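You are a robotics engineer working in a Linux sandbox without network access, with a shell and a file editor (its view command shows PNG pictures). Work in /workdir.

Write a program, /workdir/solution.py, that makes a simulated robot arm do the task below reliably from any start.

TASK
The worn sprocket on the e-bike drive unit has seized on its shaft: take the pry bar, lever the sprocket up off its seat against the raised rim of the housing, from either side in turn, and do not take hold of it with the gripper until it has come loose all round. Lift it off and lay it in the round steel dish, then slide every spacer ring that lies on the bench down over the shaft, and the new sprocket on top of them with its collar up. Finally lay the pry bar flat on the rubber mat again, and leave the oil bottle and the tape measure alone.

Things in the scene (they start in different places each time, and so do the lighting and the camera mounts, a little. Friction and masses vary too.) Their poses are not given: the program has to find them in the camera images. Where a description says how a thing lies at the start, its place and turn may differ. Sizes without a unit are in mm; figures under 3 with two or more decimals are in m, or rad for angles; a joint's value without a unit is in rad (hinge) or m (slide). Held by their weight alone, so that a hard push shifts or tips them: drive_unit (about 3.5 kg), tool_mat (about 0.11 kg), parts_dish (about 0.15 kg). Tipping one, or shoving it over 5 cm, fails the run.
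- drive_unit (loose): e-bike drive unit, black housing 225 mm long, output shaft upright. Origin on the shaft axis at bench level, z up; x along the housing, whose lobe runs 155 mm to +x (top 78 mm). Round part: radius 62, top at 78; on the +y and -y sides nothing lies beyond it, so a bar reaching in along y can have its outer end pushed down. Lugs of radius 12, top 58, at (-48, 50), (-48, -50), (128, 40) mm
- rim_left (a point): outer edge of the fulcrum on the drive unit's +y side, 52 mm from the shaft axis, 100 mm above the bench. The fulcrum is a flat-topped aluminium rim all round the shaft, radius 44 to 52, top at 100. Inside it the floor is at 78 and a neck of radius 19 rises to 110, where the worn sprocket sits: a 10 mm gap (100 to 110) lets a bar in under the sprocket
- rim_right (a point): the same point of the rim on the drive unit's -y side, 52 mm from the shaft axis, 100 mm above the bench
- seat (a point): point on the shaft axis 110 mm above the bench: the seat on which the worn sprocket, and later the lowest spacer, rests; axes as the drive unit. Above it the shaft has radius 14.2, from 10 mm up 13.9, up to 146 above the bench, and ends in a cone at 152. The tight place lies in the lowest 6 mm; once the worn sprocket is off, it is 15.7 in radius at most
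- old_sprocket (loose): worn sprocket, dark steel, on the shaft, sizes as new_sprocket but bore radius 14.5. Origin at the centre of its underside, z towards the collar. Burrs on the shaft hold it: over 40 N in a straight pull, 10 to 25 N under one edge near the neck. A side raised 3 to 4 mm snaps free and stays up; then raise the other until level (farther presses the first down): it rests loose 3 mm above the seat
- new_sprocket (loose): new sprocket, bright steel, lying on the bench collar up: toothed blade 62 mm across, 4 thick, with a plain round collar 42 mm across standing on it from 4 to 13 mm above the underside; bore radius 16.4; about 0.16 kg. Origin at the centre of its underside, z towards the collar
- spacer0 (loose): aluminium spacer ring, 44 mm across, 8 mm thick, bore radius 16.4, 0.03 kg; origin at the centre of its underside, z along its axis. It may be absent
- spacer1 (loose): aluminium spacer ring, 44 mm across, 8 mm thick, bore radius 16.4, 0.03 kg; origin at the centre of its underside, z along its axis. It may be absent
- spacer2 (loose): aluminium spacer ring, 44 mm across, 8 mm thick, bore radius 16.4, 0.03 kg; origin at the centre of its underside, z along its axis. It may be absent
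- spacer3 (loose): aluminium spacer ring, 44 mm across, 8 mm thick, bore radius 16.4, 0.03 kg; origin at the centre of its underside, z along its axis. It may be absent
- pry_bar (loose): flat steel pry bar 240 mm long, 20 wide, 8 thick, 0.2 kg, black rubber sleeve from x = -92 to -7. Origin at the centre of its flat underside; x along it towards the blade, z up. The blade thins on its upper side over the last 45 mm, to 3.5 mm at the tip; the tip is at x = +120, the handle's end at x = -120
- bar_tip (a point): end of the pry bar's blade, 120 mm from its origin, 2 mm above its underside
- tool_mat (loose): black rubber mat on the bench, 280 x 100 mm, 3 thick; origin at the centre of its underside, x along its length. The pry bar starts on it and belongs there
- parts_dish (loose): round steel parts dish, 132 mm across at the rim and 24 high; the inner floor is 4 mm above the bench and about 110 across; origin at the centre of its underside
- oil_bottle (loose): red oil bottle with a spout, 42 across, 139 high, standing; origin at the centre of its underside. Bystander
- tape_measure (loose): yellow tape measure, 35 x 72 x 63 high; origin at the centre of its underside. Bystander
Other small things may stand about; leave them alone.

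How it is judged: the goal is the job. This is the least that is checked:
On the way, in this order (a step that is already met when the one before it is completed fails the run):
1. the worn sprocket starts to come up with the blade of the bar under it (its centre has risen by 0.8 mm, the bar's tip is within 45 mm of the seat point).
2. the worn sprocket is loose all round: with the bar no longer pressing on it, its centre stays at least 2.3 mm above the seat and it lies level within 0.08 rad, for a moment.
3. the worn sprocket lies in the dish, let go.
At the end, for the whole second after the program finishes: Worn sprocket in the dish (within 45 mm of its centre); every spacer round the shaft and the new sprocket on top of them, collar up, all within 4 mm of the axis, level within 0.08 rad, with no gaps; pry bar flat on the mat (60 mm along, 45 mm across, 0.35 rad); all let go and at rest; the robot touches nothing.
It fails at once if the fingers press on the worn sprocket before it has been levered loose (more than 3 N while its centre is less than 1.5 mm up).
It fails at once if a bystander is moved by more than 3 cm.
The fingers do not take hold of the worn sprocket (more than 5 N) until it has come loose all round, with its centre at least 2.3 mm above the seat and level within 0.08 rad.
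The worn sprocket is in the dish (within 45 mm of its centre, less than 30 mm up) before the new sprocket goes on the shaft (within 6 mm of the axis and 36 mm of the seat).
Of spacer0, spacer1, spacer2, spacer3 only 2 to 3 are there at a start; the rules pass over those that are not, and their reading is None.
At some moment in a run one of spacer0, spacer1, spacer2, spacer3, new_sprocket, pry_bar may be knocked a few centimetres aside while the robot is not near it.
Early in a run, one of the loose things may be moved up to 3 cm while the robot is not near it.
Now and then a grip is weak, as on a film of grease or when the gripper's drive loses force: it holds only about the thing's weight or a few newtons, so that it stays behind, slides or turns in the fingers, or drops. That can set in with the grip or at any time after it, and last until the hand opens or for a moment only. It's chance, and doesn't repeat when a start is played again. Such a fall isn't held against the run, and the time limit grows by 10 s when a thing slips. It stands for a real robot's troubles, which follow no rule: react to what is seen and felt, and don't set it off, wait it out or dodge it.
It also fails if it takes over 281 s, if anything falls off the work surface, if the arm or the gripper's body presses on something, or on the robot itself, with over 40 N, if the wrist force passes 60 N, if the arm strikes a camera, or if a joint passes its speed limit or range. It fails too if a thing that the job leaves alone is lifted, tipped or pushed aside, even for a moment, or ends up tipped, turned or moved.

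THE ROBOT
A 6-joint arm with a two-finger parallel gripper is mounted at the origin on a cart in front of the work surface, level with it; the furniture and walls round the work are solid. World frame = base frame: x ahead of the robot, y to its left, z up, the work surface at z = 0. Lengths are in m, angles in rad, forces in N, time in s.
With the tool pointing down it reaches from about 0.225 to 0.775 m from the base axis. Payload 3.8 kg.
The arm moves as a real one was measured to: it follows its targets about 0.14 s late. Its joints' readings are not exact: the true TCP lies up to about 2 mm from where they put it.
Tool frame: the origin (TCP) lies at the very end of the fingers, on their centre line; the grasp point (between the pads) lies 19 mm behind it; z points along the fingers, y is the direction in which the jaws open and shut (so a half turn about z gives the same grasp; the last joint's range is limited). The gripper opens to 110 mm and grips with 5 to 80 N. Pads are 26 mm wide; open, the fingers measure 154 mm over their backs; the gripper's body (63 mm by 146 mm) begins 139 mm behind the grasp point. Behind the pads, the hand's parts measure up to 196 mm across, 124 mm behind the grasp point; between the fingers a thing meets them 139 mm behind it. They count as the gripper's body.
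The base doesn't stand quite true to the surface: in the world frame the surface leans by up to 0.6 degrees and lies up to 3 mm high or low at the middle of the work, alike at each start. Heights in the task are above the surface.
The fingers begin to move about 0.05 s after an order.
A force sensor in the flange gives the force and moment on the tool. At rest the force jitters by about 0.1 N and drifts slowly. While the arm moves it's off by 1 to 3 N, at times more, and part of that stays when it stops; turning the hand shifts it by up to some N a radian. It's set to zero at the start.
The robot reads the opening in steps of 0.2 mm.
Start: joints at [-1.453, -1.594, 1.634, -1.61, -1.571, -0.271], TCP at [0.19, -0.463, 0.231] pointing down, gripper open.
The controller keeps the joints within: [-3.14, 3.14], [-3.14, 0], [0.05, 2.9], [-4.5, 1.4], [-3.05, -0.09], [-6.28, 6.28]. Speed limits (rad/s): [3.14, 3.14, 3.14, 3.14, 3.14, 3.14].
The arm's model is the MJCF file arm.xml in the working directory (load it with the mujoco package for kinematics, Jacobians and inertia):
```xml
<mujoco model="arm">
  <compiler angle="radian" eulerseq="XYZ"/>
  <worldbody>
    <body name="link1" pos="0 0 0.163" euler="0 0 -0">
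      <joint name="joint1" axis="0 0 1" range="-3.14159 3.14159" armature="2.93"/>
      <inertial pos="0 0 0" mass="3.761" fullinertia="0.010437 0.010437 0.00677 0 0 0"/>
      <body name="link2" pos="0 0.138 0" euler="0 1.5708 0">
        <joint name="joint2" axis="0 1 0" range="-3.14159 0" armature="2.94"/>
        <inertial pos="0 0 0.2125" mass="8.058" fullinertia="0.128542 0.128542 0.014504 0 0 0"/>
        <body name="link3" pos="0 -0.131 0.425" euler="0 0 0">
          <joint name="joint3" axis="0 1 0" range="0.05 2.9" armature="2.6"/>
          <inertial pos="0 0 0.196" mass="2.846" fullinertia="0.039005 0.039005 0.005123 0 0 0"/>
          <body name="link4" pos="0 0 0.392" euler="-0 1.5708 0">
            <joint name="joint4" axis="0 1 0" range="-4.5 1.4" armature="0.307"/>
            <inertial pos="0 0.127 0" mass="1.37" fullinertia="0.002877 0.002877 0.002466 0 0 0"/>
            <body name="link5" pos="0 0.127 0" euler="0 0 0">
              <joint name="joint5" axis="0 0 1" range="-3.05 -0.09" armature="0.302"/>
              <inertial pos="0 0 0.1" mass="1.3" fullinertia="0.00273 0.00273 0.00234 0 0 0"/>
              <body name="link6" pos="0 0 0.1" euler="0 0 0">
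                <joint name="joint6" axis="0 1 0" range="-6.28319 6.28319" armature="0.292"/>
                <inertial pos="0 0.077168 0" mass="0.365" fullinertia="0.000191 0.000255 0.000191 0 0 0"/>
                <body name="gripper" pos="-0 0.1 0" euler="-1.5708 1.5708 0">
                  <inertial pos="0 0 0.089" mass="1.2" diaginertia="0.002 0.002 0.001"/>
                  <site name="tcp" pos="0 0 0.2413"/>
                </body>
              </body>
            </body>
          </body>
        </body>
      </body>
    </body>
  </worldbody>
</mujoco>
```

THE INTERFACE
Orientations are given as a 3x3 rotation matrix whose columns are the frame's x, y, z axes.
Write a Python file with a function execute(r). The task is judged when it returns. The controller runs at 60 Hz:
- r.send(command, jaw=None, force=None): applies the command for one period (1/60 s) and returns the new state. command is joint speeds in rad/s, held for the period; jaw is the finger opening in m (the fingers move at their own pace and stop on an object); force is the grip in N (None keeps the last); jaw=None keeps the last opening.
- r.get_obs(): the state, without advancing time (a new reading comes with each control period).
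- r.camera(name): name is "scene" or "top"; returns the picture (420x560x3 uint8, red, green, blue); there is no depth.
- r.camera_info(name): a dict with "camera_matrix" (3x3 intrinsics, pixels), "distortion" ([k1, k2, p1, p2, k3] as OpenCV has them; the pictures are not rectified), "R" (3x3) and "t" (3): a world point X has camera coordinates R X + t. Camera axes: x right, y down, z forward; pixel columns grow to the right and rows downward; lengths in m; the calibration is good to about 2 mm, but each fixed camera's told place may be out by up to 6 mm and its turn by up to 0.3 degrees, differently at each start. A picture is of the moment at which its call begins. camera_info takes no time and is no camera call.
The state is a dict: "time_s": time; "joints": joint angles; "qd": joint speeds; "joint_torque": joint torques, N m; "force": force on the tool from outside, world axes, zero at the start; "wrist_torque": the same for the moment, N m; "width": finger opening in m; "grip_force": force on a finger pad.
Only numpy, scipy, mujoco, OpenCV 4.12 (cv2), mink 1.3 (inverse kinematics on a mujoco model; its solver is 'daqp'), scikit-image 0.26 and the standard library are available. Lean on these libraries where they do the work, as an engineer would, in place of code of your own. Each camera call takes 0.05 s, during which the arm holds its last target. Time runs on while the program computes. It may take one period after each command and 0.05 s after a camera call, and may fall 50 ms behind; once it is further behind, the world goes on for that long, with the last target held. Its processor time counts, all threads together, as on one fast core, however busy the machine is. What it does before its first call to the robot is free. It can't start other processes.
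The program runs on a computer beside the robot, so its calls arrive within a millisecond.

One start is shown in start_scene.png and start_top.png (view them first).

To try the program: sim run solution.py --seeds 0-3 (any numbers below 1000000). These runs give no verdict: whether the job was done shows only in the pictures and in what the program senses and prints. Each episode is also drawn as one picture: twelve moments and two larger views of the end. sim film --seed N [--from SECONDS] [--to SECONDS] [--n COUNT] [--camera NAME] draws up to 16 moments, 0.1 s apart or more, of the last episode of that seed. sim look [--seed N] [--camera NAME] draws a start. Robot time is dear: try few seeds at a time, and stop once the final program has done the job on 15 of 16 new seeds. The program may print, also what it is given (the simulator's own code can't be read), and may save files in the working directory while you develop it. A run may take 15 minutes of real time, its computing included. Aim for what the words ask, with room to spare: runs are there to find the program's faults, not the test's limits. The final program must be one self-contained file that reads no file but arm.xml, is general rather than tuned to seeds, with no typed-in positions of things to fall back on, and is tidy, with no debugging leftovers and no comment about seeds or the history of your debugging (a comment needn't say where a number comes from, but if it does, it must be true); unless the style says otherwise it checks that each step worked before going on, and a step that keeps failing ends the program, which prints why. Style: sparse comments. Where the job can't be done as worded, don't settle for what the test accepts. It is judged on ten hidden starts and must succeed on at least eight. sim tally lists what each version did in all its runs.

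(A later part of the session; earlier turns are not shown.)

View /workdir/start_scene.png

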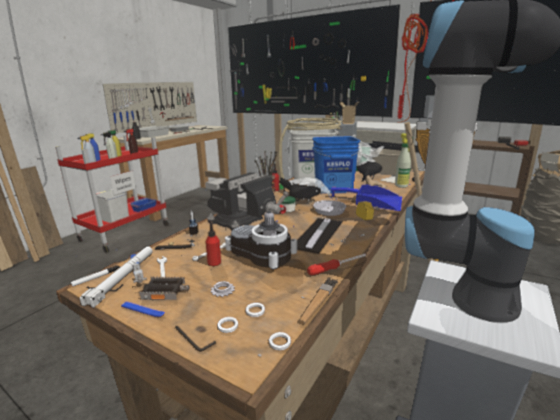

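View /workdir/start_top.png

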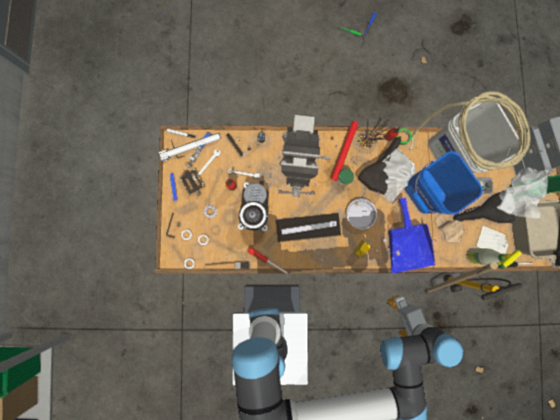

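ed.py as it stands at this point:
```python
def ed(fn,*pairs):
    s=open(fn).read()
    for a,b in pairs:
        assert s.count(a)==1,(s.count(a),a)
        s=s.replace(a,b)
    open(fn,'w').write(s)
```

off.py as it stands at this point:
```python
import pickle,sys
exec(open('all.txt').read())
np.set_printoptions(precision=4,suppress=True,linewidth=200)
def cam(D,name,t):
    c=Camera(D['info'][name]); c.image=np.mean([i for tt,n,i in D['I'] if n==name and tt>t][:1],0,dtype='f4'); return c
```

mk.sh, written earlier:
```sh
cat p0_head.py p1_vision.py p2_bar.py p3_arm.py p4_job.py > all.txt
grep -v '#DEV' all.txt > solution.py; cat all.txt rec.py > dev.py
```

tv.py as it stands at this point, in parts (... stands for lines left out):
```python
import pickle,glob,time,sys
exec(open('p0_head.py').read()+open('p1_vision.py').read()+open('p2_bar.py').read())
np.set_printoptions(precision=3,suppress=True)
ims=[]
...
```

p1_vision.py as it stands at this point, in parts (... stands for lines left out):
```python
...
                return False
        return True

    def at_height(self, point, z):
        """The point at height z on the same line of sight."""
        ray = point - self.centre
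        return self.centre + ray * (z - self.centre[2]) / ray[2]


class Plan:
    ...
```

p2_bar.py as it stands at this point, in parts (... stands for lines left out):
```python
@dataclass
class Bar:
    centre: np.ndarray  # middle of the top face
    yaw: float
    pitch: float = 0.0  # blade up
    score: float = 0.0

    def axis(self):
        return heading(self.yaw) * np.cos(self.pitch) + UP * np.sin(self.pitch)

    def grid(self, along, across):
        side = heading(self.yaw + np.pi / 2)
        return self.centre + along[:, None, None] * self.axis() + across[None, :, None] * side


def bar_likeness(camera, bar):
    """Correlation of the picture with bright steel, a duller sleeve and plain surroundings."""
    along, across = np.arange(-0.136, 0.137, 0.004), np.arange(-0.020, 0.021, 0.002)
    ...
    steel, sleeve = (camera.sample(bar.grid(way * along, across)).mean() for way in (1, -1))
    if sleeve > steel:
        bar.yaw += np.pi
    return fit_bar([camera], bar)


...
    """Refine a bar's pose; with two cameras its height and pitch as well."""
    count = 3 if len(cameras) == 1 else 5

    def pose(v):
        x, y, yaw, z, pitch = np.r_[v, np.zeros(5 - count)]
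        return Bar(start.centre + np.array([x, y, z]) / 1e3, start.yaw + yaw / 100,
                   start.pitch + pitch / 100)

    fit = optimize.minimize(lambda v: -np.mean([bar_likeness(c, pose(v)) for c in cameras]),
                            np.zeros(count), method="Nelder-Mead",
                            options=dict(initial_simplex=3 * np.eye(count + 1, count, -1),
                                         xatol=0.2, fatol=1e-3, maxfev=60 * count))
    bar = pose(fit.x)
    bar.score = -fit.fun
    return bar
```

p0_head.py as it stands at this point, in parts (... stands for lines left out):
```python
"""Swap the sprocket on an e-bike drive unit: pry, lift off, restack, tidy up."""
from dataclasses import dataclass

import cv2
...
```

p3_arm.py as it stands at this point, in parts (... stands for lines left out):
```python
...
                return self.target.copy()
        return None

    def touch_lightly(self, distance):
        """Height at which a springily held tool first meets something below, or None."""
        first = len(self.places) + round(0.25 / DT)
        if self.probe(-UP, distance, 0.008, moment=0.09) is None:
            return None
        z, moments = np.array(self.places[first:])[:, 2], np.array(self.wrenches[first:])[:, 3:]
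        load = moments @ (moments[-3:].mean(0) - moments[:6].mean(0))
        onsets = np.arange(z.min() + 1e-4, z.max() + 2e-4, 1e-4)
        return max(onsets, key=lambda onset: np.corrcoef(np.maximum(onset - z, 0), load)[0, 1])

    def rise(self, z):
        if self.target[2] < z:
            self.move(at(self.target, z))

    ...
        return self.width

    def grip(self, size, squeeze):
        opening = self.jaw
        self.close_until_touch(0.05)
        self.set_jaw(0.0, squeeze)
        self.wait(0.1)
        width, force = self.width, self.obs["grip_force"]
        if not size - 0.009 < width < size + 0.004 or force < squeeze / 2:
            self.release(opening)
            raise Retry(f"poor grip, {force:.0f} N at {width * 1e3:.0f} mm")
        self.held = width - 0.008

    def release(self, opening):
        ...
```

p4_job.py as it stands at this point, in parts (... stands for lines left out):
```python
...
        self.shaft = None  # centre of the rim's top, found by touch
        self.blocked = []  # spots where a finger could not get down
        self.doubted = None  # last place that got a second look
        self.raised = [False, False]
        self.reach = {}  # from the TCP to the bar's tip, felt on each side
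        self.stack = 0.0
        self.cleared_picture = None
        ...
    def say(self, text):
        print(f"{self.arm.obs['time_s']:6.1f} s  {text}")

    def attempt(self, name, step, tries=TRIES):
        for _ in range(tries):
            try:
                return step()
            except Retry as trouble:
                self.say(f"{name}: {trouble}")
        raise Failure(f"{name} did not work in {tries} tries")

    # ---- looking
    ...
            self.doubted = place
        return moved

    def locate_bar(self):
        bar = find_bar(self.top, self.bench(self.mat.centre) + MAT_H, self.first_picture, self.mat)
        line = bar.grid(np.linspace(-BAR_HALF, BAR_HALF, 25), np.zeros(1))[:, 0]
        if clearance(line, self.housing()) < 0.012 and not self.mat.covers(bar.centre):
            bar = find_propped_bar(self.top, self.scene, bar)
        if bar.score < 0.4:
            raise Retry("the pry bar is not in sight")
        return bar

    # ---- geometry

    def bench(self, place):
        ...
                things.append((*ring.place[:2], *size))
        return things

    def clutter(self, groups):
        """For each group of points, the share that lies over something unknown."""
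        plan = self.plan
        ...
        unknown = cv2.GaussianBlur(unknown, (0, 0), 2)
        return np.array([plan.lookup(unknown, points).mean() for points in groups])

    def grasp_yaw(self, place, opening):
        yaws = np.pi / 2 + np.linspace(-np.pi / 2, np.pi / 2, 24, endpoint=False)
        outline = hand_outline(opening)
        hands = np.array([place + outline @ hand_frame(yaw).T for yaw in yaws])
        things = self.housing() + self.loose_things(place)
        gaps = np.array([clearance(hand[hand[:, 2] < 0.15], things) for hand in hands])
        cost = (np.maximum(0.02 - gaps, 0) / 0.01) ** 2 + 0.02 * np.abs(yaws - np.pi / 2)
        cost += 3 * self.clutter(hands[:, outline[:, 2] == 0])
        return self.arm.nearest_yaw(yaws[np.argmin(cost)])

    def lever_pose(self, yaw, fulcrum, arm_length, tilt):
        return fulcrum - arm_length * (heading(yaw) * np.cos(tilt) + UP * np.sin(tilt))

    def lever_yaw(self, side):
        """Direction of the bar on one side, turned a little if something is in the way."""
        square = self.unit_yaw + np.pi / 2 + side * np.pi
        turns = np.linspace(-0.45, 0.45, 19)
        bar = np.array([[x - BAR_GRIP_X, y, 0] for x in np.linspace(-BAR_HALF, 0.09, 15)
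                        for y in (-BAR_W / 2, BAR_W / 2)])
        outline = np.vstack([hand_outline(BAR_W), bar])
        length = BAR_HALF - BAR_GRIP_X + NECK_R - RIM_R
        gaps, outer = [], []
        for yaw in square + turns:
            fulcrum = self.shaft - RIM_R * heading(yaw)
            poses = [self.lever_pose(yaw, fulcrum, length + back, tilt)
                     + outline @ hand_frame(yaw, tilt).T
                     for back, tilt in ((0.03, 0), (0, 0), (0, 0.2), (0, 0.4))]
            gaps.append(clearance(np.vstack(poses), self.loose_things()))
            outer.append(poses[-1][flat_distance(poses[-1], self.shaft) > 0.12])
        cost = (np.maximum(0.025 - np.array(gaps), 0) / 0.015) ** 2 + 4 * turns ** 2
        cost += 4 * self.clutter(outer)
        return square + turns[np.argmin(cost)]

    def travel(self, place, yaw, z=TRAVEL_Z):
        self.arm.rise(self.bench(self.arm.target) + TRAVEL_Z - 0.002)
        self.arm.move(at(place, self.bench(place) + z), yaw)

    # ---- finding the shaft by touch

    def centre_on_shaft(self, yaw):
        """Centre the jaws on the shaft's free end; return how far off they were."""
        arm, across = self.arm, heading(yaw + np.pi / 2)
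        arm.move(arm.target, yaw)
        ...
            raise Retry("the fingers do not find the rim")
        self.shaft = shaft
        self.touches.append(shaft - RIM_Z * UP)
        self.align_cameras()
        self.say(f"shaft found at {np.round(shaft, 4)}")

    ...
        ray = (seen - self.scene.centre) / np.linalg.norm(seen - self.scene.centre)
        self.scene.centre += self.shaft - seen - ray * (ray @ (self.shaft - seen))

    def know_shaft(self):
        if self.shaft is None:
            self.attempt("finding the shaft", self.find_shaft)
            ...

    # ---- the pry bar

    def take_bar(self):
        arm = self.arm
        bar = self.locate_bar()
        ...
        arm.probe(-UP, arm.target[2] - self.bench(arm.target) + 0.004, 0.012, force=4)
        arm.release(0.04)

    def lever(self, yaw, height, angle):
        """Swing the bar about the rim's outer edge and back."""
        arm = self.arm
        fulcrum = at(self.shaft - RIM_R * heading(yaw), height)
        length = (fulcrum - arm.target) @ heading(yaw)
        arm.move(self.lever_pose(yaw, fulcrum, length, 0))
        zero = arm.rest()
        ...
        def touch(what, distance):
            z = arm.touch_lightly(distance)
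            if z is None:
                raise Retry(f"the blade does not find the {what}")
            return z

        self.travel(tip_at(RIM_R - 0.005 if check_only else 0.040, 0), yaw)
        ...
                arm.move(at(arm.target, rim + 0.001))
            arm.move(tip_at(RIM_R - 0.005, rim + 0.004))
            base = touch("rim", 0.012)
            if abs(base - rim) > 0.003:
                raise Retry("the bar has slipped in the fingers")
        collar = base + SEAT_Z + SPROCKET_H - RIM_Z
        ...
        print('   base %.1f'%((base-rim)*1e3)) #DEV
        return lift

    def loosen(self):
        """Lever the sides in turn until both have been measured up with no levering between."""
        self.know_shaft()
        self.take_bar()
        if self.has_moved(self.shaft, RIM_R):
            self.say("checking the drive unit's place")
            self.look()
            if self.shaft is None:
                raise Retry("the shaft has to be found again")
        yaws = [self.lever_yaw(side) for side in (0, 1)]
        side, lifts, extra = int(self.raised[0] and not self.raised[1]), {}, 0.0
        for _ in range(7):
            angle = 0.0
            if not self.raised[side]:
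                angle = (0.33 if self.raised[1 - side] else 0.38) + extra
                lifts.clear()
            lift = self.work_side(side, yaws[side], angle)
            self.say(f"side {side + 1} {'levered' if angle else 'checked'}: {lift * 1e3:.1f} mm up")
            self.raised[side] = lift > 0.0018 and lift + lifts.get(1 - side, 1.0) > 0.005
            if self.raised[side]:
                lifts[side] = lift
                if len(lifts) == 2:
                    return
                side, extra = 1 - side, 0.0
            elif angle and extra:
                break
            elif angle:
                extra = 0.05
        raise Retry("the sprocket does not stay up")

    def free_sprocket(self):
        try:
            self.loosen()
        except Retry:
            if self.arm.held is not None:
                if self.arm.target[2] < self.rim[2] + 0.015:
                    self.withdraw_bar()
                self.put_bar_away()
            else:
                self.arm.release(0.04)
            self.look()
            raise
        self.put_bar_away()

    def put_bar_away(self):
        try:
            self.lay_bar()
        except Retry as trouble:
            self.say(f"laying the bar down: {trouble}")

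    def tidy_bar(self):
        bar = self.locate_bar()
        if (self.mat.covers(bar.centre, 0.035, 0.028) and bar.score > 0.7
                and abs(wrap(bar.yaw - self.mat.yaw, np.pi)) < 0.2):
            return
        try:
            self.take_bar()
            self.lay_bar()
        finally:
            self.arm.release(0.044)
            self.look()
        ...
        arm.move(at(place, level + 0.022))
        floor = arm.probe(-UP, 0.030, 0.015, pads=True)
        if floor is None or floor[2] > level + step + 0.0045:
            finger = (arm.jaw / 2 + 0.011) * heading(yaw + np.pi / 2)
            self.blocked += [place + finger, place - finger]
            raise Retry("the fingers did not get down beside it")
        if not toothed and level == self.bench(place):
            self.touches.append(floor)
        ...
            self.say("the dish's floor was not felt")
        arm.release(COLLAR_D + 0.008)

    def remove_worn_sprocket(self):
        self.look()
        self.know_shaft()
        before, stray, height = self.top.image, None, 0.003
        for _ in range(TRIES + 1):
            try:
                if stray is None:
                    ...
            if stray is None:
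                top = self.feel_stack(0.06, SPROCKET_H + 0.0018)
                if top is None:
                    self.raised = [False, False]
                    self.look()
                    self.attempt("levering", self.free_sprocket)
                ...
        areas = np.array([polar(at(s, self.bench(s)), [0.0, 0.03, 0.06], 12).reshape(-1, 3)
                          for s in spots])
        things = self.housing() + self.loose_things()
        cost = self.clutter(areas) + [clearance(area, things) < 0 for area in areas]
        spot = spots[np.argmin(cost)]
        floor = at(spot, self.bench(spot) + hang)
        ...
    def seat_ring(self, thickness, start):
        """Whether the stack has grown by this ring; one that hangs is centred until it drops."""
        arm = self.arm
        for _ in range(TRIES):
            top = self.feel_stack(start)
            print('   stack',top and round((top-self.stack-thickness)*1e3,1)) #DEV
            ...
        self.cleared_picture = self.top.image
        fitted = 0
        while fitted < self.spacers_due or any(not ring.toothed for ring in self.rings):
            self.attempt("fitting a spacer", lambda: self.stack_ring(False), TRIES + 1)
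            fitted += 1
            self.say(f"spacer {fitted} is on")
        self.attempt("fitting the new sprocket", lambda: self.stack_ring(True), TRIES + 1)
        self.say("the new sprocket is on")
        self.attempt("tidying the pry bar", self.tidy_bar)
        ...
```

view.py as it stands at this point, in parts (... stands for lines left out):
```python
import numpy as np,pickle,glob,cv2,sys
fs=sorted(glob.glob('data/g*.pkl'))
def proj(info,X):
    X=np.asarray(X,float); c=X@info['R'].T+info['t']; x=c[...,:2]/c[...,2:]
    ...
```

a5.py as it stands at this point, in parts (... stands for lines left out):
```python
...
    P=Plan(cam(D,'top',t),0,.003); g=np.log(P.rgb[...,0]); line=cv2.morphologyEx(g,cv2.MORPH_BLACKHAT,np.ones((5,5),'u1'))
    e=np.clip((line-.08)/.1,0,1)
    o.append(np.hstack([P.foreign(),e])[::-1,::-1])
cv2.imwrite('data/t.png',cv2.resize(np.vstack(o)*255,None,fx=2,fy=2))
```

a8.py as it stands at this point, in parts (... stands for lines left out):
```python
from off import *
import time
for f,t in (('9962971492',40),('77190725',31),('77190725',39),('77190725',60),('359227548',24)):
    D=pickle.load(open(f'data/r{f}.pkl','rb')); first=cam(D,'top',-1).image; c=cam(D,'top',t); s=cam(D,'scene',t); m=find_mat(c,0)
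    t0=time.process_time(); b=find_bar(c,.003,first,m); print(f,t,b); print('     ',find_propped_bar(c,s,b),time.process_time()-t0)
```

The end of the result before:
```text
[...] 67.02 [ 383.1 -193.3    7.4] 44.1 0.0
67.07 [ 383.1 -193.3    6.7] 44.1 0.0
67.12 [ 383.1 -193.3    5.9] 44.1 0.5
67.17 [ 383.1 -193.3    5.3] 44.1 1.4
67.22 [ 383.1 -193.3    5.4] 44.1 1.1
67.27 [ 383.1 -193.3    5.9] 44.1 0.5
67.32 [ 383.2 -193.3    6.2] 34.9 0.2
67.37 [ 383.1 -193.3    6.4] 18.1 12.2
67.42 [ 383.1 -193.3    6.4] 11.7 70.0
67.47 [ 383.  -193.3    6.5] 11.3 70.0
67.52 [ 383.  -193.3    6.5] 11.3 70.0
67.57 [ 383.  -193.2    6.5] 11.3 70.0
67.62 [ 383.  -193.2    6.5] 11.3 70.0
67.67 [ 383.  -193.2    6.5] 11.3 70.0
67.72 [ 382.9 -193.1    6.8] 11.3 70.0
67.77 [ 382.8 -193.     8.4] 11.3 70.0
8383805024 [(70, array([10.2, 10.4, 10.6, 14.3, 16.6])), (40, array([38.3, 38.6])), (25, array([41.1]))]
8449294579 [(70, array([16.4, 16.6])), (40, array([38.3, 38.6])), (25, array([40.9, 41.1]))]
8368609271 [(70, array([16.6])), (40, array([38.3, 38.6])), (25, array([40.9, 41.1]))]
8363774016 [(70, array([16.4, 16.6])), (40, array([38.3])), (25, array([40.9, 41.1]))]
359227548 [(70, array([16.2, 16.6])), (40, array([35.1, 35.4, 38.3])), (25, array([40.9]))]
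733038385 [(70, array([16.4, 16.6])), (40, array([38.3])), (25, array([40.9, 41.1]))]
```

```bash
cd /workdir; python - <<'E'
from ed import ed
def cut(fn,a,b,new):
    s=open(fn).read(); i=s.index(a); j=s.index(b,i) if b else len(s); open(fn,'w').write(s[:i]+new+s[j:])
ed('p1_vision.py',('''    def at_height(self, point, z):
        """The point at height z on the same line of sight."""
        ray = point - self.centre
        return self.centre + ray * (z - self.centre[2]) / ray[2]
''','''    def at_height(self, points, z):
        """The points at height z on the same lines of sight."""
        rays = points - self.centre
        return self.centre + rays * (z - self.centre[2]) / rays[..., 2:]
'''))
cut('p2_bar.py','@dataclass','def bar_likeness','''@dataclass
class Bar:
    centre: np.ndarray  # middle of the top face
    yaw: float
    score: float = 0.0

    def grid(self, along, across):
        return (self.centre + along[:, None, None] * heading(self.yaw)
                + across[None, :, None] * heading(self.yaw + np.pi / 2))


''')
cut('p2_bar.py','    return fit_bar([camera], bar)',None,'''
    def pose(v):
        return Bar(bar.centre + at(v / 1e3, 0), bar.yaw + v[2] / 100)

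    fit = optimize.minimize(lambda v: -bar_likeness(camera, pose(v)), np.zeros(3),
                            method="Nelder-Mead",
                            options=dict(initial_simplex=3 * np.eye(4, 3, -1), xatol=0.2,
                                         fatol=1e-3, maxfev=180))
    return replace(pose(fit.x), score=-fit.fun)


''')
ed('p0_head.py',("import dataclass","import dataclass, replace"),("TRIES = 4","TRIES = 5"))
cut('p3_arm.py','    def touch_lightly','    def rise','''    def touch_lightly(self, distance):
        """Height at which the tip of a springily held tool meets something below, or None."""
        first = len(self.places) + round(0.25 / DT)
        self.probe(-UP, distance, 0.008, moment=0.09)
        z, moments = np.array(self.places[first:])[:, 2], np.array(self.wrenches[first:])[:, 3:]
        final = moments[-3:].mean(0) - moments[:6].mean(0)
        if final @ heading(self.yaw - np.pi / 2) < 0.035:
            return None
        onsets = np.arange(z.min() + 1e-4, z.max() + 2e-4, 1e-4)
        return max(onsets, key=lambda o: np.corrcoef(np.maximum(o - z, 0), moments @ final)[0, 1])

''')
ed('p3_arm.py',('''        opening = self.jaw
        self.close_until_touch(0.05)
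''','''        opening = self.jaw
        self.wait(0.2)
        self.close_until_touch(0.07)
'''),("size - 0.009 < width","size - 0.012 < width"),("self.held = width - 0.008","self.held = max(width - 0.008, size / 4)"))
cut('p4_job.py','    def locate_bar','    # ---- geometry','''    def locate_bar(self):
        bar = find_bar(self.top, self.bench(self.mat.centre) + MAT_H, self.first_picture, self.mat)
        if bar.score < 0.5:
            raise Retry("the pry bar is not in sight")
        return bar

''')
cut('p4_job.py','    def clutter','    def grasp_yaw','''    def clutter(self, points):
        """From 0 to 1, whether the top camera sees something unknown at these points."""
        plan = self.plan
        unknown = np.maximum(plan.foreign(), plan.outlines())
        unknown[self.mat.covers(plan.points, 0.146, 0.056)] = 0
        known = [(*self.dish[:2], 0.066, 0.012)] + self.housing()
        known += [(*ring.place[:2], 0.028, ring.place[2]) for ring in self.rings]
        level = plan.points[0, 0, 2]
        for x, y, radius, top in known:
            middle = self.top.at_height(np.array([x, y, top]), level)
            unknown[flat_distance(plan.points, middle) < radius + 0.006] = 0
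        for spot in self.blocked:
            unknown[flat_distance(plan.points, spot) < 0.018] += 1
        unknown = cv2.GaussianBlur(unknown, (0, 0), 2)
        return plan.lookup(unknown, self.top.at_height(points, level)).reshape(points.shape[:-1])

    def grasp_costs(self, poses, opening, things):
        """How much is in the hand's way at each (place, yaw)."""
        outline = hand_outline(opening)
        hands = np.array([place + outline @ hand_frame(yaw).T for place, yaw in poses])
        gaps = np.array([clearance(hand[outline[:, 2] > -0.15], things) for hand in hands])
        return ((np.maximum(0.02 - gaps, 0) / 0.01) ** 2
                + 3 * self.clutter(hands[:, outline[:, 2] == 0]).mean(1))

''')
cut('p4_job.py','        outline = hand_outline(opening)\n        hands = np.array([place + outline @ hand_frame(yaw).T for yaw in yaws])','    def lever_pose','''        things = self.housing() + self.loose_things(place)
        cost = self.grasp_costs([(place, yaw) for yaw in yaws], opening, things)
        return self.arm.nearest_yaw(yaws[np.argmin(cost + 0.02 * np.abs(yaws - np.pi / 2))])

''')
cut('p4_job.py','    def lever_pose','    def travel','''    def lever_yaw(self, side):
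        """Direction of the bar on one side, turned a little if something is in the way."""
        turns = np.linspace(-0.45, 0.45, 19)
        yaws = self.unit_yaw + np.pi / 2 + side * np.pi + turns
        length = BAR_HALF - BAR_GRIP_X + NECK_R - RIM_R

        def sweep(margin):
            bar = [[x - BAR_GRIP_X, y * (BAR_W / 2 + margin), 0] for y in (-1, 0, 1)
                   for x in np.linspace(-BAR_HALF - margin, 0.05, 12)]
            outline = np.vstack([hand_outline(BAR_W + margin), bar])
            return np.array([np.vstack([
                lever_pose(yaw, self.shaft - RIM_R * heading(yaw), length + back, tilt)
                + outline @ hand_frame(yaw, tilt).T
                for back, tilt in ((0.03, 0), (0, 0), (0, 0.2), (0, 0.4))]) for yaw in yaws])

        things = self.loose_things()
        gaps = np.array([clearance(points, things) for points in sweep(0.0)])
        # Space counts as taken where neither camera sees bare wood through it.
        points = sweep(0.02)
        taken = self.clutter(points) * self.plan.foreign(self.scene.sample(points))
        taken[points[..., 2] > self.shaft[2] + 0.06] = 0
        cost = (np.maximum(0.025 - gaps, 0) / 0.015) ** 2 + 4 * turns ** 2
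        cost += 2 * np.sort(taken)[:, -16:].mean(1)
        for failed in self.failed_yaws:
            cost += 0.1 * (np.abs(wrap(yaws - failed)) < 0.08)
        return yaws[np.argmin(cost)]

''')
s=open('p3_arm.py').read(); s+='''def lever_pose(yaw, fulcrum, length, tilt):
    return fulcrum - length * (heading(yaw) * np.cos(tilt) + UP * np.sin(tilt))


'''; open('p3_arm.py','w').write(s)
s=open('p4_job.py').read().replace('self.lever_pose','lever_pose'); open('p4_job.py','w').write(s)
cut('p4_job.py','        self.align_cameras()','    def know_shaft','''        seen = fit_ring(self.top, self.top.at_height(self.rim, shaft[2]), 0.044, RIM_R)
        self.top.centre += shaft - seen  # it now sees the rim where the fingers felt it
        self.rim = shaft.copy()
        self.say(f"shaft found at {np.round(shaft, 4)}")

''')
cut('p4_job.py','    def take_bar','    def lever(self','''    def resting_heights(self, line):
        """Heights above the bench at which a bar seen along this line of points comes to rest."""
        support = MAT_H * self.mat.covers(line)
        for x, y, radius, top in self.housing():
            if top < self.rim[2] + 0.001:
                over = flat_distance(self.top.at_height(line, top), (x, y)) < radius
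                support = np.maximum(support, over * (top - self.bench(self.rim)))
        along = np.linspace(-BAR_HALF, BAR_HALF, len(line))
        slope = min(np.linspace(-0.7, 0.7, 141), key=lambda s: (support - s * along).max())
        return (support - slope * along).max() + slope * along

    def take_bar(self):
        """Pick the bar up; return whether it sits well enough in the hand to lever with."""
        arm = self.arm
        bar = self.locate_bar()
        yaw = (bar.yaw + 1.0) % (2 * np.pi) - 1.0
        along = np.linspace(-BAR_HALF, BAR_HALF, 25)
        line = bar.grid(along, np.zeros(1))[:, 0]
        heights = self.resting_heights(line)
        propped = heights.max() > 0.02
        arm.jaw = 0.056 if propped else 0.044
        places = [at(self.top.at_height(point, self.bench(point) + z + BAR_H), self.bench(point) + z)
                  for point, z in zip(line, heights)]
        things = self.housing() + self.loose_things()
        cost = self.grasp_costs([(place, yaw) for place in places], arm.jaw, things)
        best = np.argmin(cost * (not self.mat.covers(bar.centre, 0.05, 0.04))
                         + 12 * np.abs(along - BAR_GRIP_X) + 10 * (np.abs(along) > 0.065))
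        place, self.grip_x, self.reach = places[best], along[best], {}
        self.travel(place, yaw)
        arm.move(place + 0.02 * UP)
        depth = 0.01 + 0.03 * self.bar_misses if propped else 0.012
        floor = arm.probe(-UP, 0.02 + depth, 0.015, pads=True)
        if not propped and (floor is None or floor[2] > place[2] + 0.0055):
            self.note_blocked()
            raise Retry("the fingers did not get down beside the bar")
        if floor is not None:
            arm.move(floor + 0.0006 * UP)
        if not propped and self.mat.covers(place, 0.12, 0.02):
            self.touches.append(floor - MAT_H * UP)
        self.bar_misses += propped
        arm.grip(BAR_W, 35 if propped else 70)
        self.bar_misses = 0
        if propped and flat_distance(line[-1], self.rim) < 0.06:
            arm.move(arm.target - 0.035 * heading(yaw), speed=0.05)
        well = not propped and abs(self.grip_x - BAR_GRIP_X) < 0.001 and arm.width > 0.0145
        arm.rise(self.bench(place) + TRAVEL_Z + 0.06 * propped)
        return well

    def withdraw_bar(self):
        """Level the bar and draw it out from under the sprocket."""
        arm = self.arm
        arm.move(at(arm.target, self.shaft[2] + 0.003), speed=0.08)
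        back = 0.045 + BAR_HALF - BAR_GRIP_X - flat_distance(arm.target, self.shaft)
        arm.move(arm.target - max(back, 0) * heading(arm.yaw), speed=0.08)

    def lay_bar(self):
        arm = self.arm
        yaw = (self.bar_yaw + wrap(self.mat.yaw - self.bar_yaw, np.pi) + 1.0) % (2 * np.pi) - 1.0
        place = self.mat.centre + self.grip_x * heading(yaw)
        self.travel(place, yaw, max(TRAVEL_Z, arm.target[2] - self.bench(place)))
        if arm.probe(-UP, arm.target[2] - self.bench(place) - 0.014, 0.05, force=7) is None:
            arm.probe(-UP, 0.018, 0.012, force=4)
        arm.release(0.04)

''')
cut('p4_job.py','    def loosen','    def tidy_bar','''    def loosen(self):
        """Lever the sides in turn until both have been measured up with no levering between."""
        self.know_shaft()
        if not self.take_bar():
            raise Retry("the bar has to be laid on the mat for a better grip")
        if self.has_moved(self.shaft, RIM_R):
            raise Retry("the drive unit may have been moved")
        yaws = [self.lever_yaw(side) for side in (0, 1)]
        side, lifts, extra = int(self.raised[0] and not self.raised[1]), {}, 0.0
        for _ in range(7):
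            angle = 0.0
            if not self.raised[side]:
                angle = (0.33 if self.raised[1 - side] else 0.38) + extra
                lifts.clear()
            try:
                lift = self.work_side(side, yaws[side], angle)
            except Retry:
                self.failed_yaws.append(yaws[side])
                raise
            self.say(f"side {side + 1} {'levered' if angle else 'checked'}: {lift * 1e3:.1f} mm up")
            self.raised[side] = lift > 0.0018 and lift + lifts.get(1 - side, 1.0) > 0.005
            if self.raised[side]:
                lifts[side] = lift
                if len(lifts) == 2:
                    return
                side, extra = 1 - side, 0.0
            elif angle and extra:
                break
            elif angle:
                extra = 0.05
        self.failed_yaws.append(yaws[side])
        raise Retry("the sprocket does not stay up")

    def put_bar_away(self):
        arm = self.arm
        try:
            if arm.held is not None:
                if arm.target[2] < self.rim[2] + 0.015:
                    self.withdraw_bar()
                self.lay_bar()
        except Retry as trouble:
            self.say(f"laying the bar down: {trouble}")
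        if arm.width < 0.035:
            arm.release(0.044)
        self.look()

    def free_sprocket(self):
        try:
            self.loosen()
        finally:
            self.put_bar_away()

''')
ed('p4_job.py',('''            self.take_bar()
            self.lay_bar()
        finally:
            self.arm.release(0.044)
            self.look()
''','''            self.take_bar()
        finally:
            self.put_bar_away()
'''),
('''    def remove_worn_sprocket(self):
        self.look()
''','''    def remove_worn_sprocket(self):
'''),
('''            finger = (arm.jaw / 2 + 0.011) * heading(yaw + np.pi / 2)
            self.blocked += [place + finger, place - finger]
''','''            self.note_blocked()
'''),
('''    def grasp_costs(''','''    def note_blocked(self):
        arm = self.arm
        finger = (arm.jaw / 2 + 0.011) * heading(arm.yaw + np.pi / 2)
        self.blocked += [arm.target + finger, arm.target - finger]

    def grasp_costs('''),
('''        self.raised = [False, False]
        self.reach''','''        self.failed_yaws = []
        self.bar_misses = 0
        self.grip_x = BAR_GRIP_X
        self.raised = [False, False]
        self.reach'''),
("cost = self.clutter(areas) + [","cost = self.clutter(areas).mean(1) + ["),
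('''                raise Retry(f"the blade does not find the {what}")
''','''                raise Retry(f"the blade does not find the {what}")
'''),
('''            if abs(base - rim) > 0.003:''','''            if abs(base - rim) > 0.0025:'''),
('"fitting a spacer", lambda: self.stack_ring(False), TRIES + 1)','"fitting a spacer", lambda: self.stack_ring(False))'),
('self.stack_ring(True), TRIES + 1)','self.stack_ring(True))'),
("for _ in range(TRIES + 1):","for _ in range(TRIES):"),
("    def attempt(self, name, step, tries=TRIES):\n        for _ in range(tries):","    def attempt(self, name, step):\n        for _ in range(TRIES):"),("in {tries} tries","in {TRIES} tries"),
)
E
sh mk.sh; cat > a9.py <<'E'
from off import *
import glob,time
class Fake:
    def __init__(s,d): s.d=d
    def get_obs(s): return s.d['obs']
    def camera(s,n): return s.d[n][0]
    def camera_info(s,n): return s.d[n+'_info']
ims=[]
for i,f in enumerate(sorted(glob.glob('data/g*.pkl'))):
    J=Job(Fake(pickle.load(open(f,'rb')))); J.shaft=J.rim.copy(); c=J.top
    t=time.process_time(); ys=[J.lever_yaw(s) for s in (0,1)]; t=time.process_time()-t
    print(i,len(J.rings),round(J.unit_yaw,2),[round(float(wrap(y-J.unit_yaw-np.pi/2,np.pi)),2) for y in ys],round(t,2),round(J.bar_yaw%(2*np.pi),2))
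    o=np.clip(Plan(c,0).rgb,0,255).astype('u1')[::-1,::-1].copy()
    def px(p):
        p=c.at_height(np.array(p),0); return (int(o.shape[1]-1-round((p[1]-VIEW_Y[0])/.002)),int(o.shape[0]-1-round((p[0]-VIEW_X[0])/.002)))
    for y in ys: cv2.line(o,px(J.rim),px(J.rim-.288*heading(y)),(0,255,255),2)
    for r in J.rings:
        y=J.grasp_yaw(at(r.place,0),.057)
        for s in (-1,1): cv2.polylines(o,[np.array([px(at(r.place,0)+s*b*heading(y+np.pi/2)+a*heading(y)) for a,b in((-.013,.028),(.013,.028),(.013,.05),(-.013,.05))])],True,(0,0,255))
    ims.append(o[20:280,30:500])
cv2.imwrite('data/t.png',np.vstack([np.hstack(ims[i:i+4]) for i in range(0,20,4)])[...,::-1])
for f,t in (('9962971492',40),('77190725',31),('77190725',60),('359227548',24)):
    D=pickle.load(open(f'data/r{f}.pkl','rb')); d=dict(obs=J.arm.obs,top=[cam(D,'top',-1).image],scene=[cam(D,'scene',-1).image],top_info=D['info']['top'],scene_info=D['info']['scene'])
    J=Job(Fake(d)); d['top']=[cam(D,'top',t).image]; J.photograph(); J.survey(); b=J.locate_bar(); print(J.resting_heights(b.grid(np.linspace(-.12,.12,25),np.zeros(1))[:,0])[::6],len(J.rings))
E
python a9.py
```

View /workdir/data/t.png

```text
0 4 -0.26 [-0.3, 0.2] 0.16 1.38
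1 4 0.08 [0.0, 0.0] 0.15 1.67
2 4 0.31 [-0.15, -0.1] 0.15 1.56
3 3 -0.26 [0.05, 0.0] 0.16 1.51
4 3 -0.13 [0.0, 0.05] 0.18 1.57
5 4 -0.13 [-0.1, -0.05] 0.2 1.71
6 3 -0.29 [0.1, 0.15] 0.17 1.54
7 4 -0.24 [0.35, 0.15] 0.22 1.53
8 3 -0.16 [0.05, -0.1] 0.2 1.62
9 4 0.21 [-0.1, 0.15] 0.18 1.49
10 4 0.18 [-0.1, 0.4] 0.19 1.52
11 4 -0.29 [0.05, -0.2] 0.18 1.63
12 4 -0.16 [0.0, -0.2] 0.19 1.57
13 4 -0.1 [0.0, 0.05] 0.12 1.63
14 3 0.26 [-0.25, 0.05] 0.2 1.47
15 4 -0.24 [0.1, -0.1] 0.14 1.73
16 4 -0.03 [-0.1, 0.0] 0.12 1.5
17 4 -0.05 [0.05, 0.0] 0.15 1.71
18 4 -0.24 [0.0, -0.25] 0.15 1.53
19 3 -0.24 [0.15, 0.3] 0.16 1.58
[0. 0. 0. 0. 0.] 4
[0.0032 0.0296 0.056  0.0824 0.1088] 3
[0.003 0.003 0.003 0.003 0.003] 3
[0.0036 0.0222 0.0408 0.0594 0.078 ] 3
```

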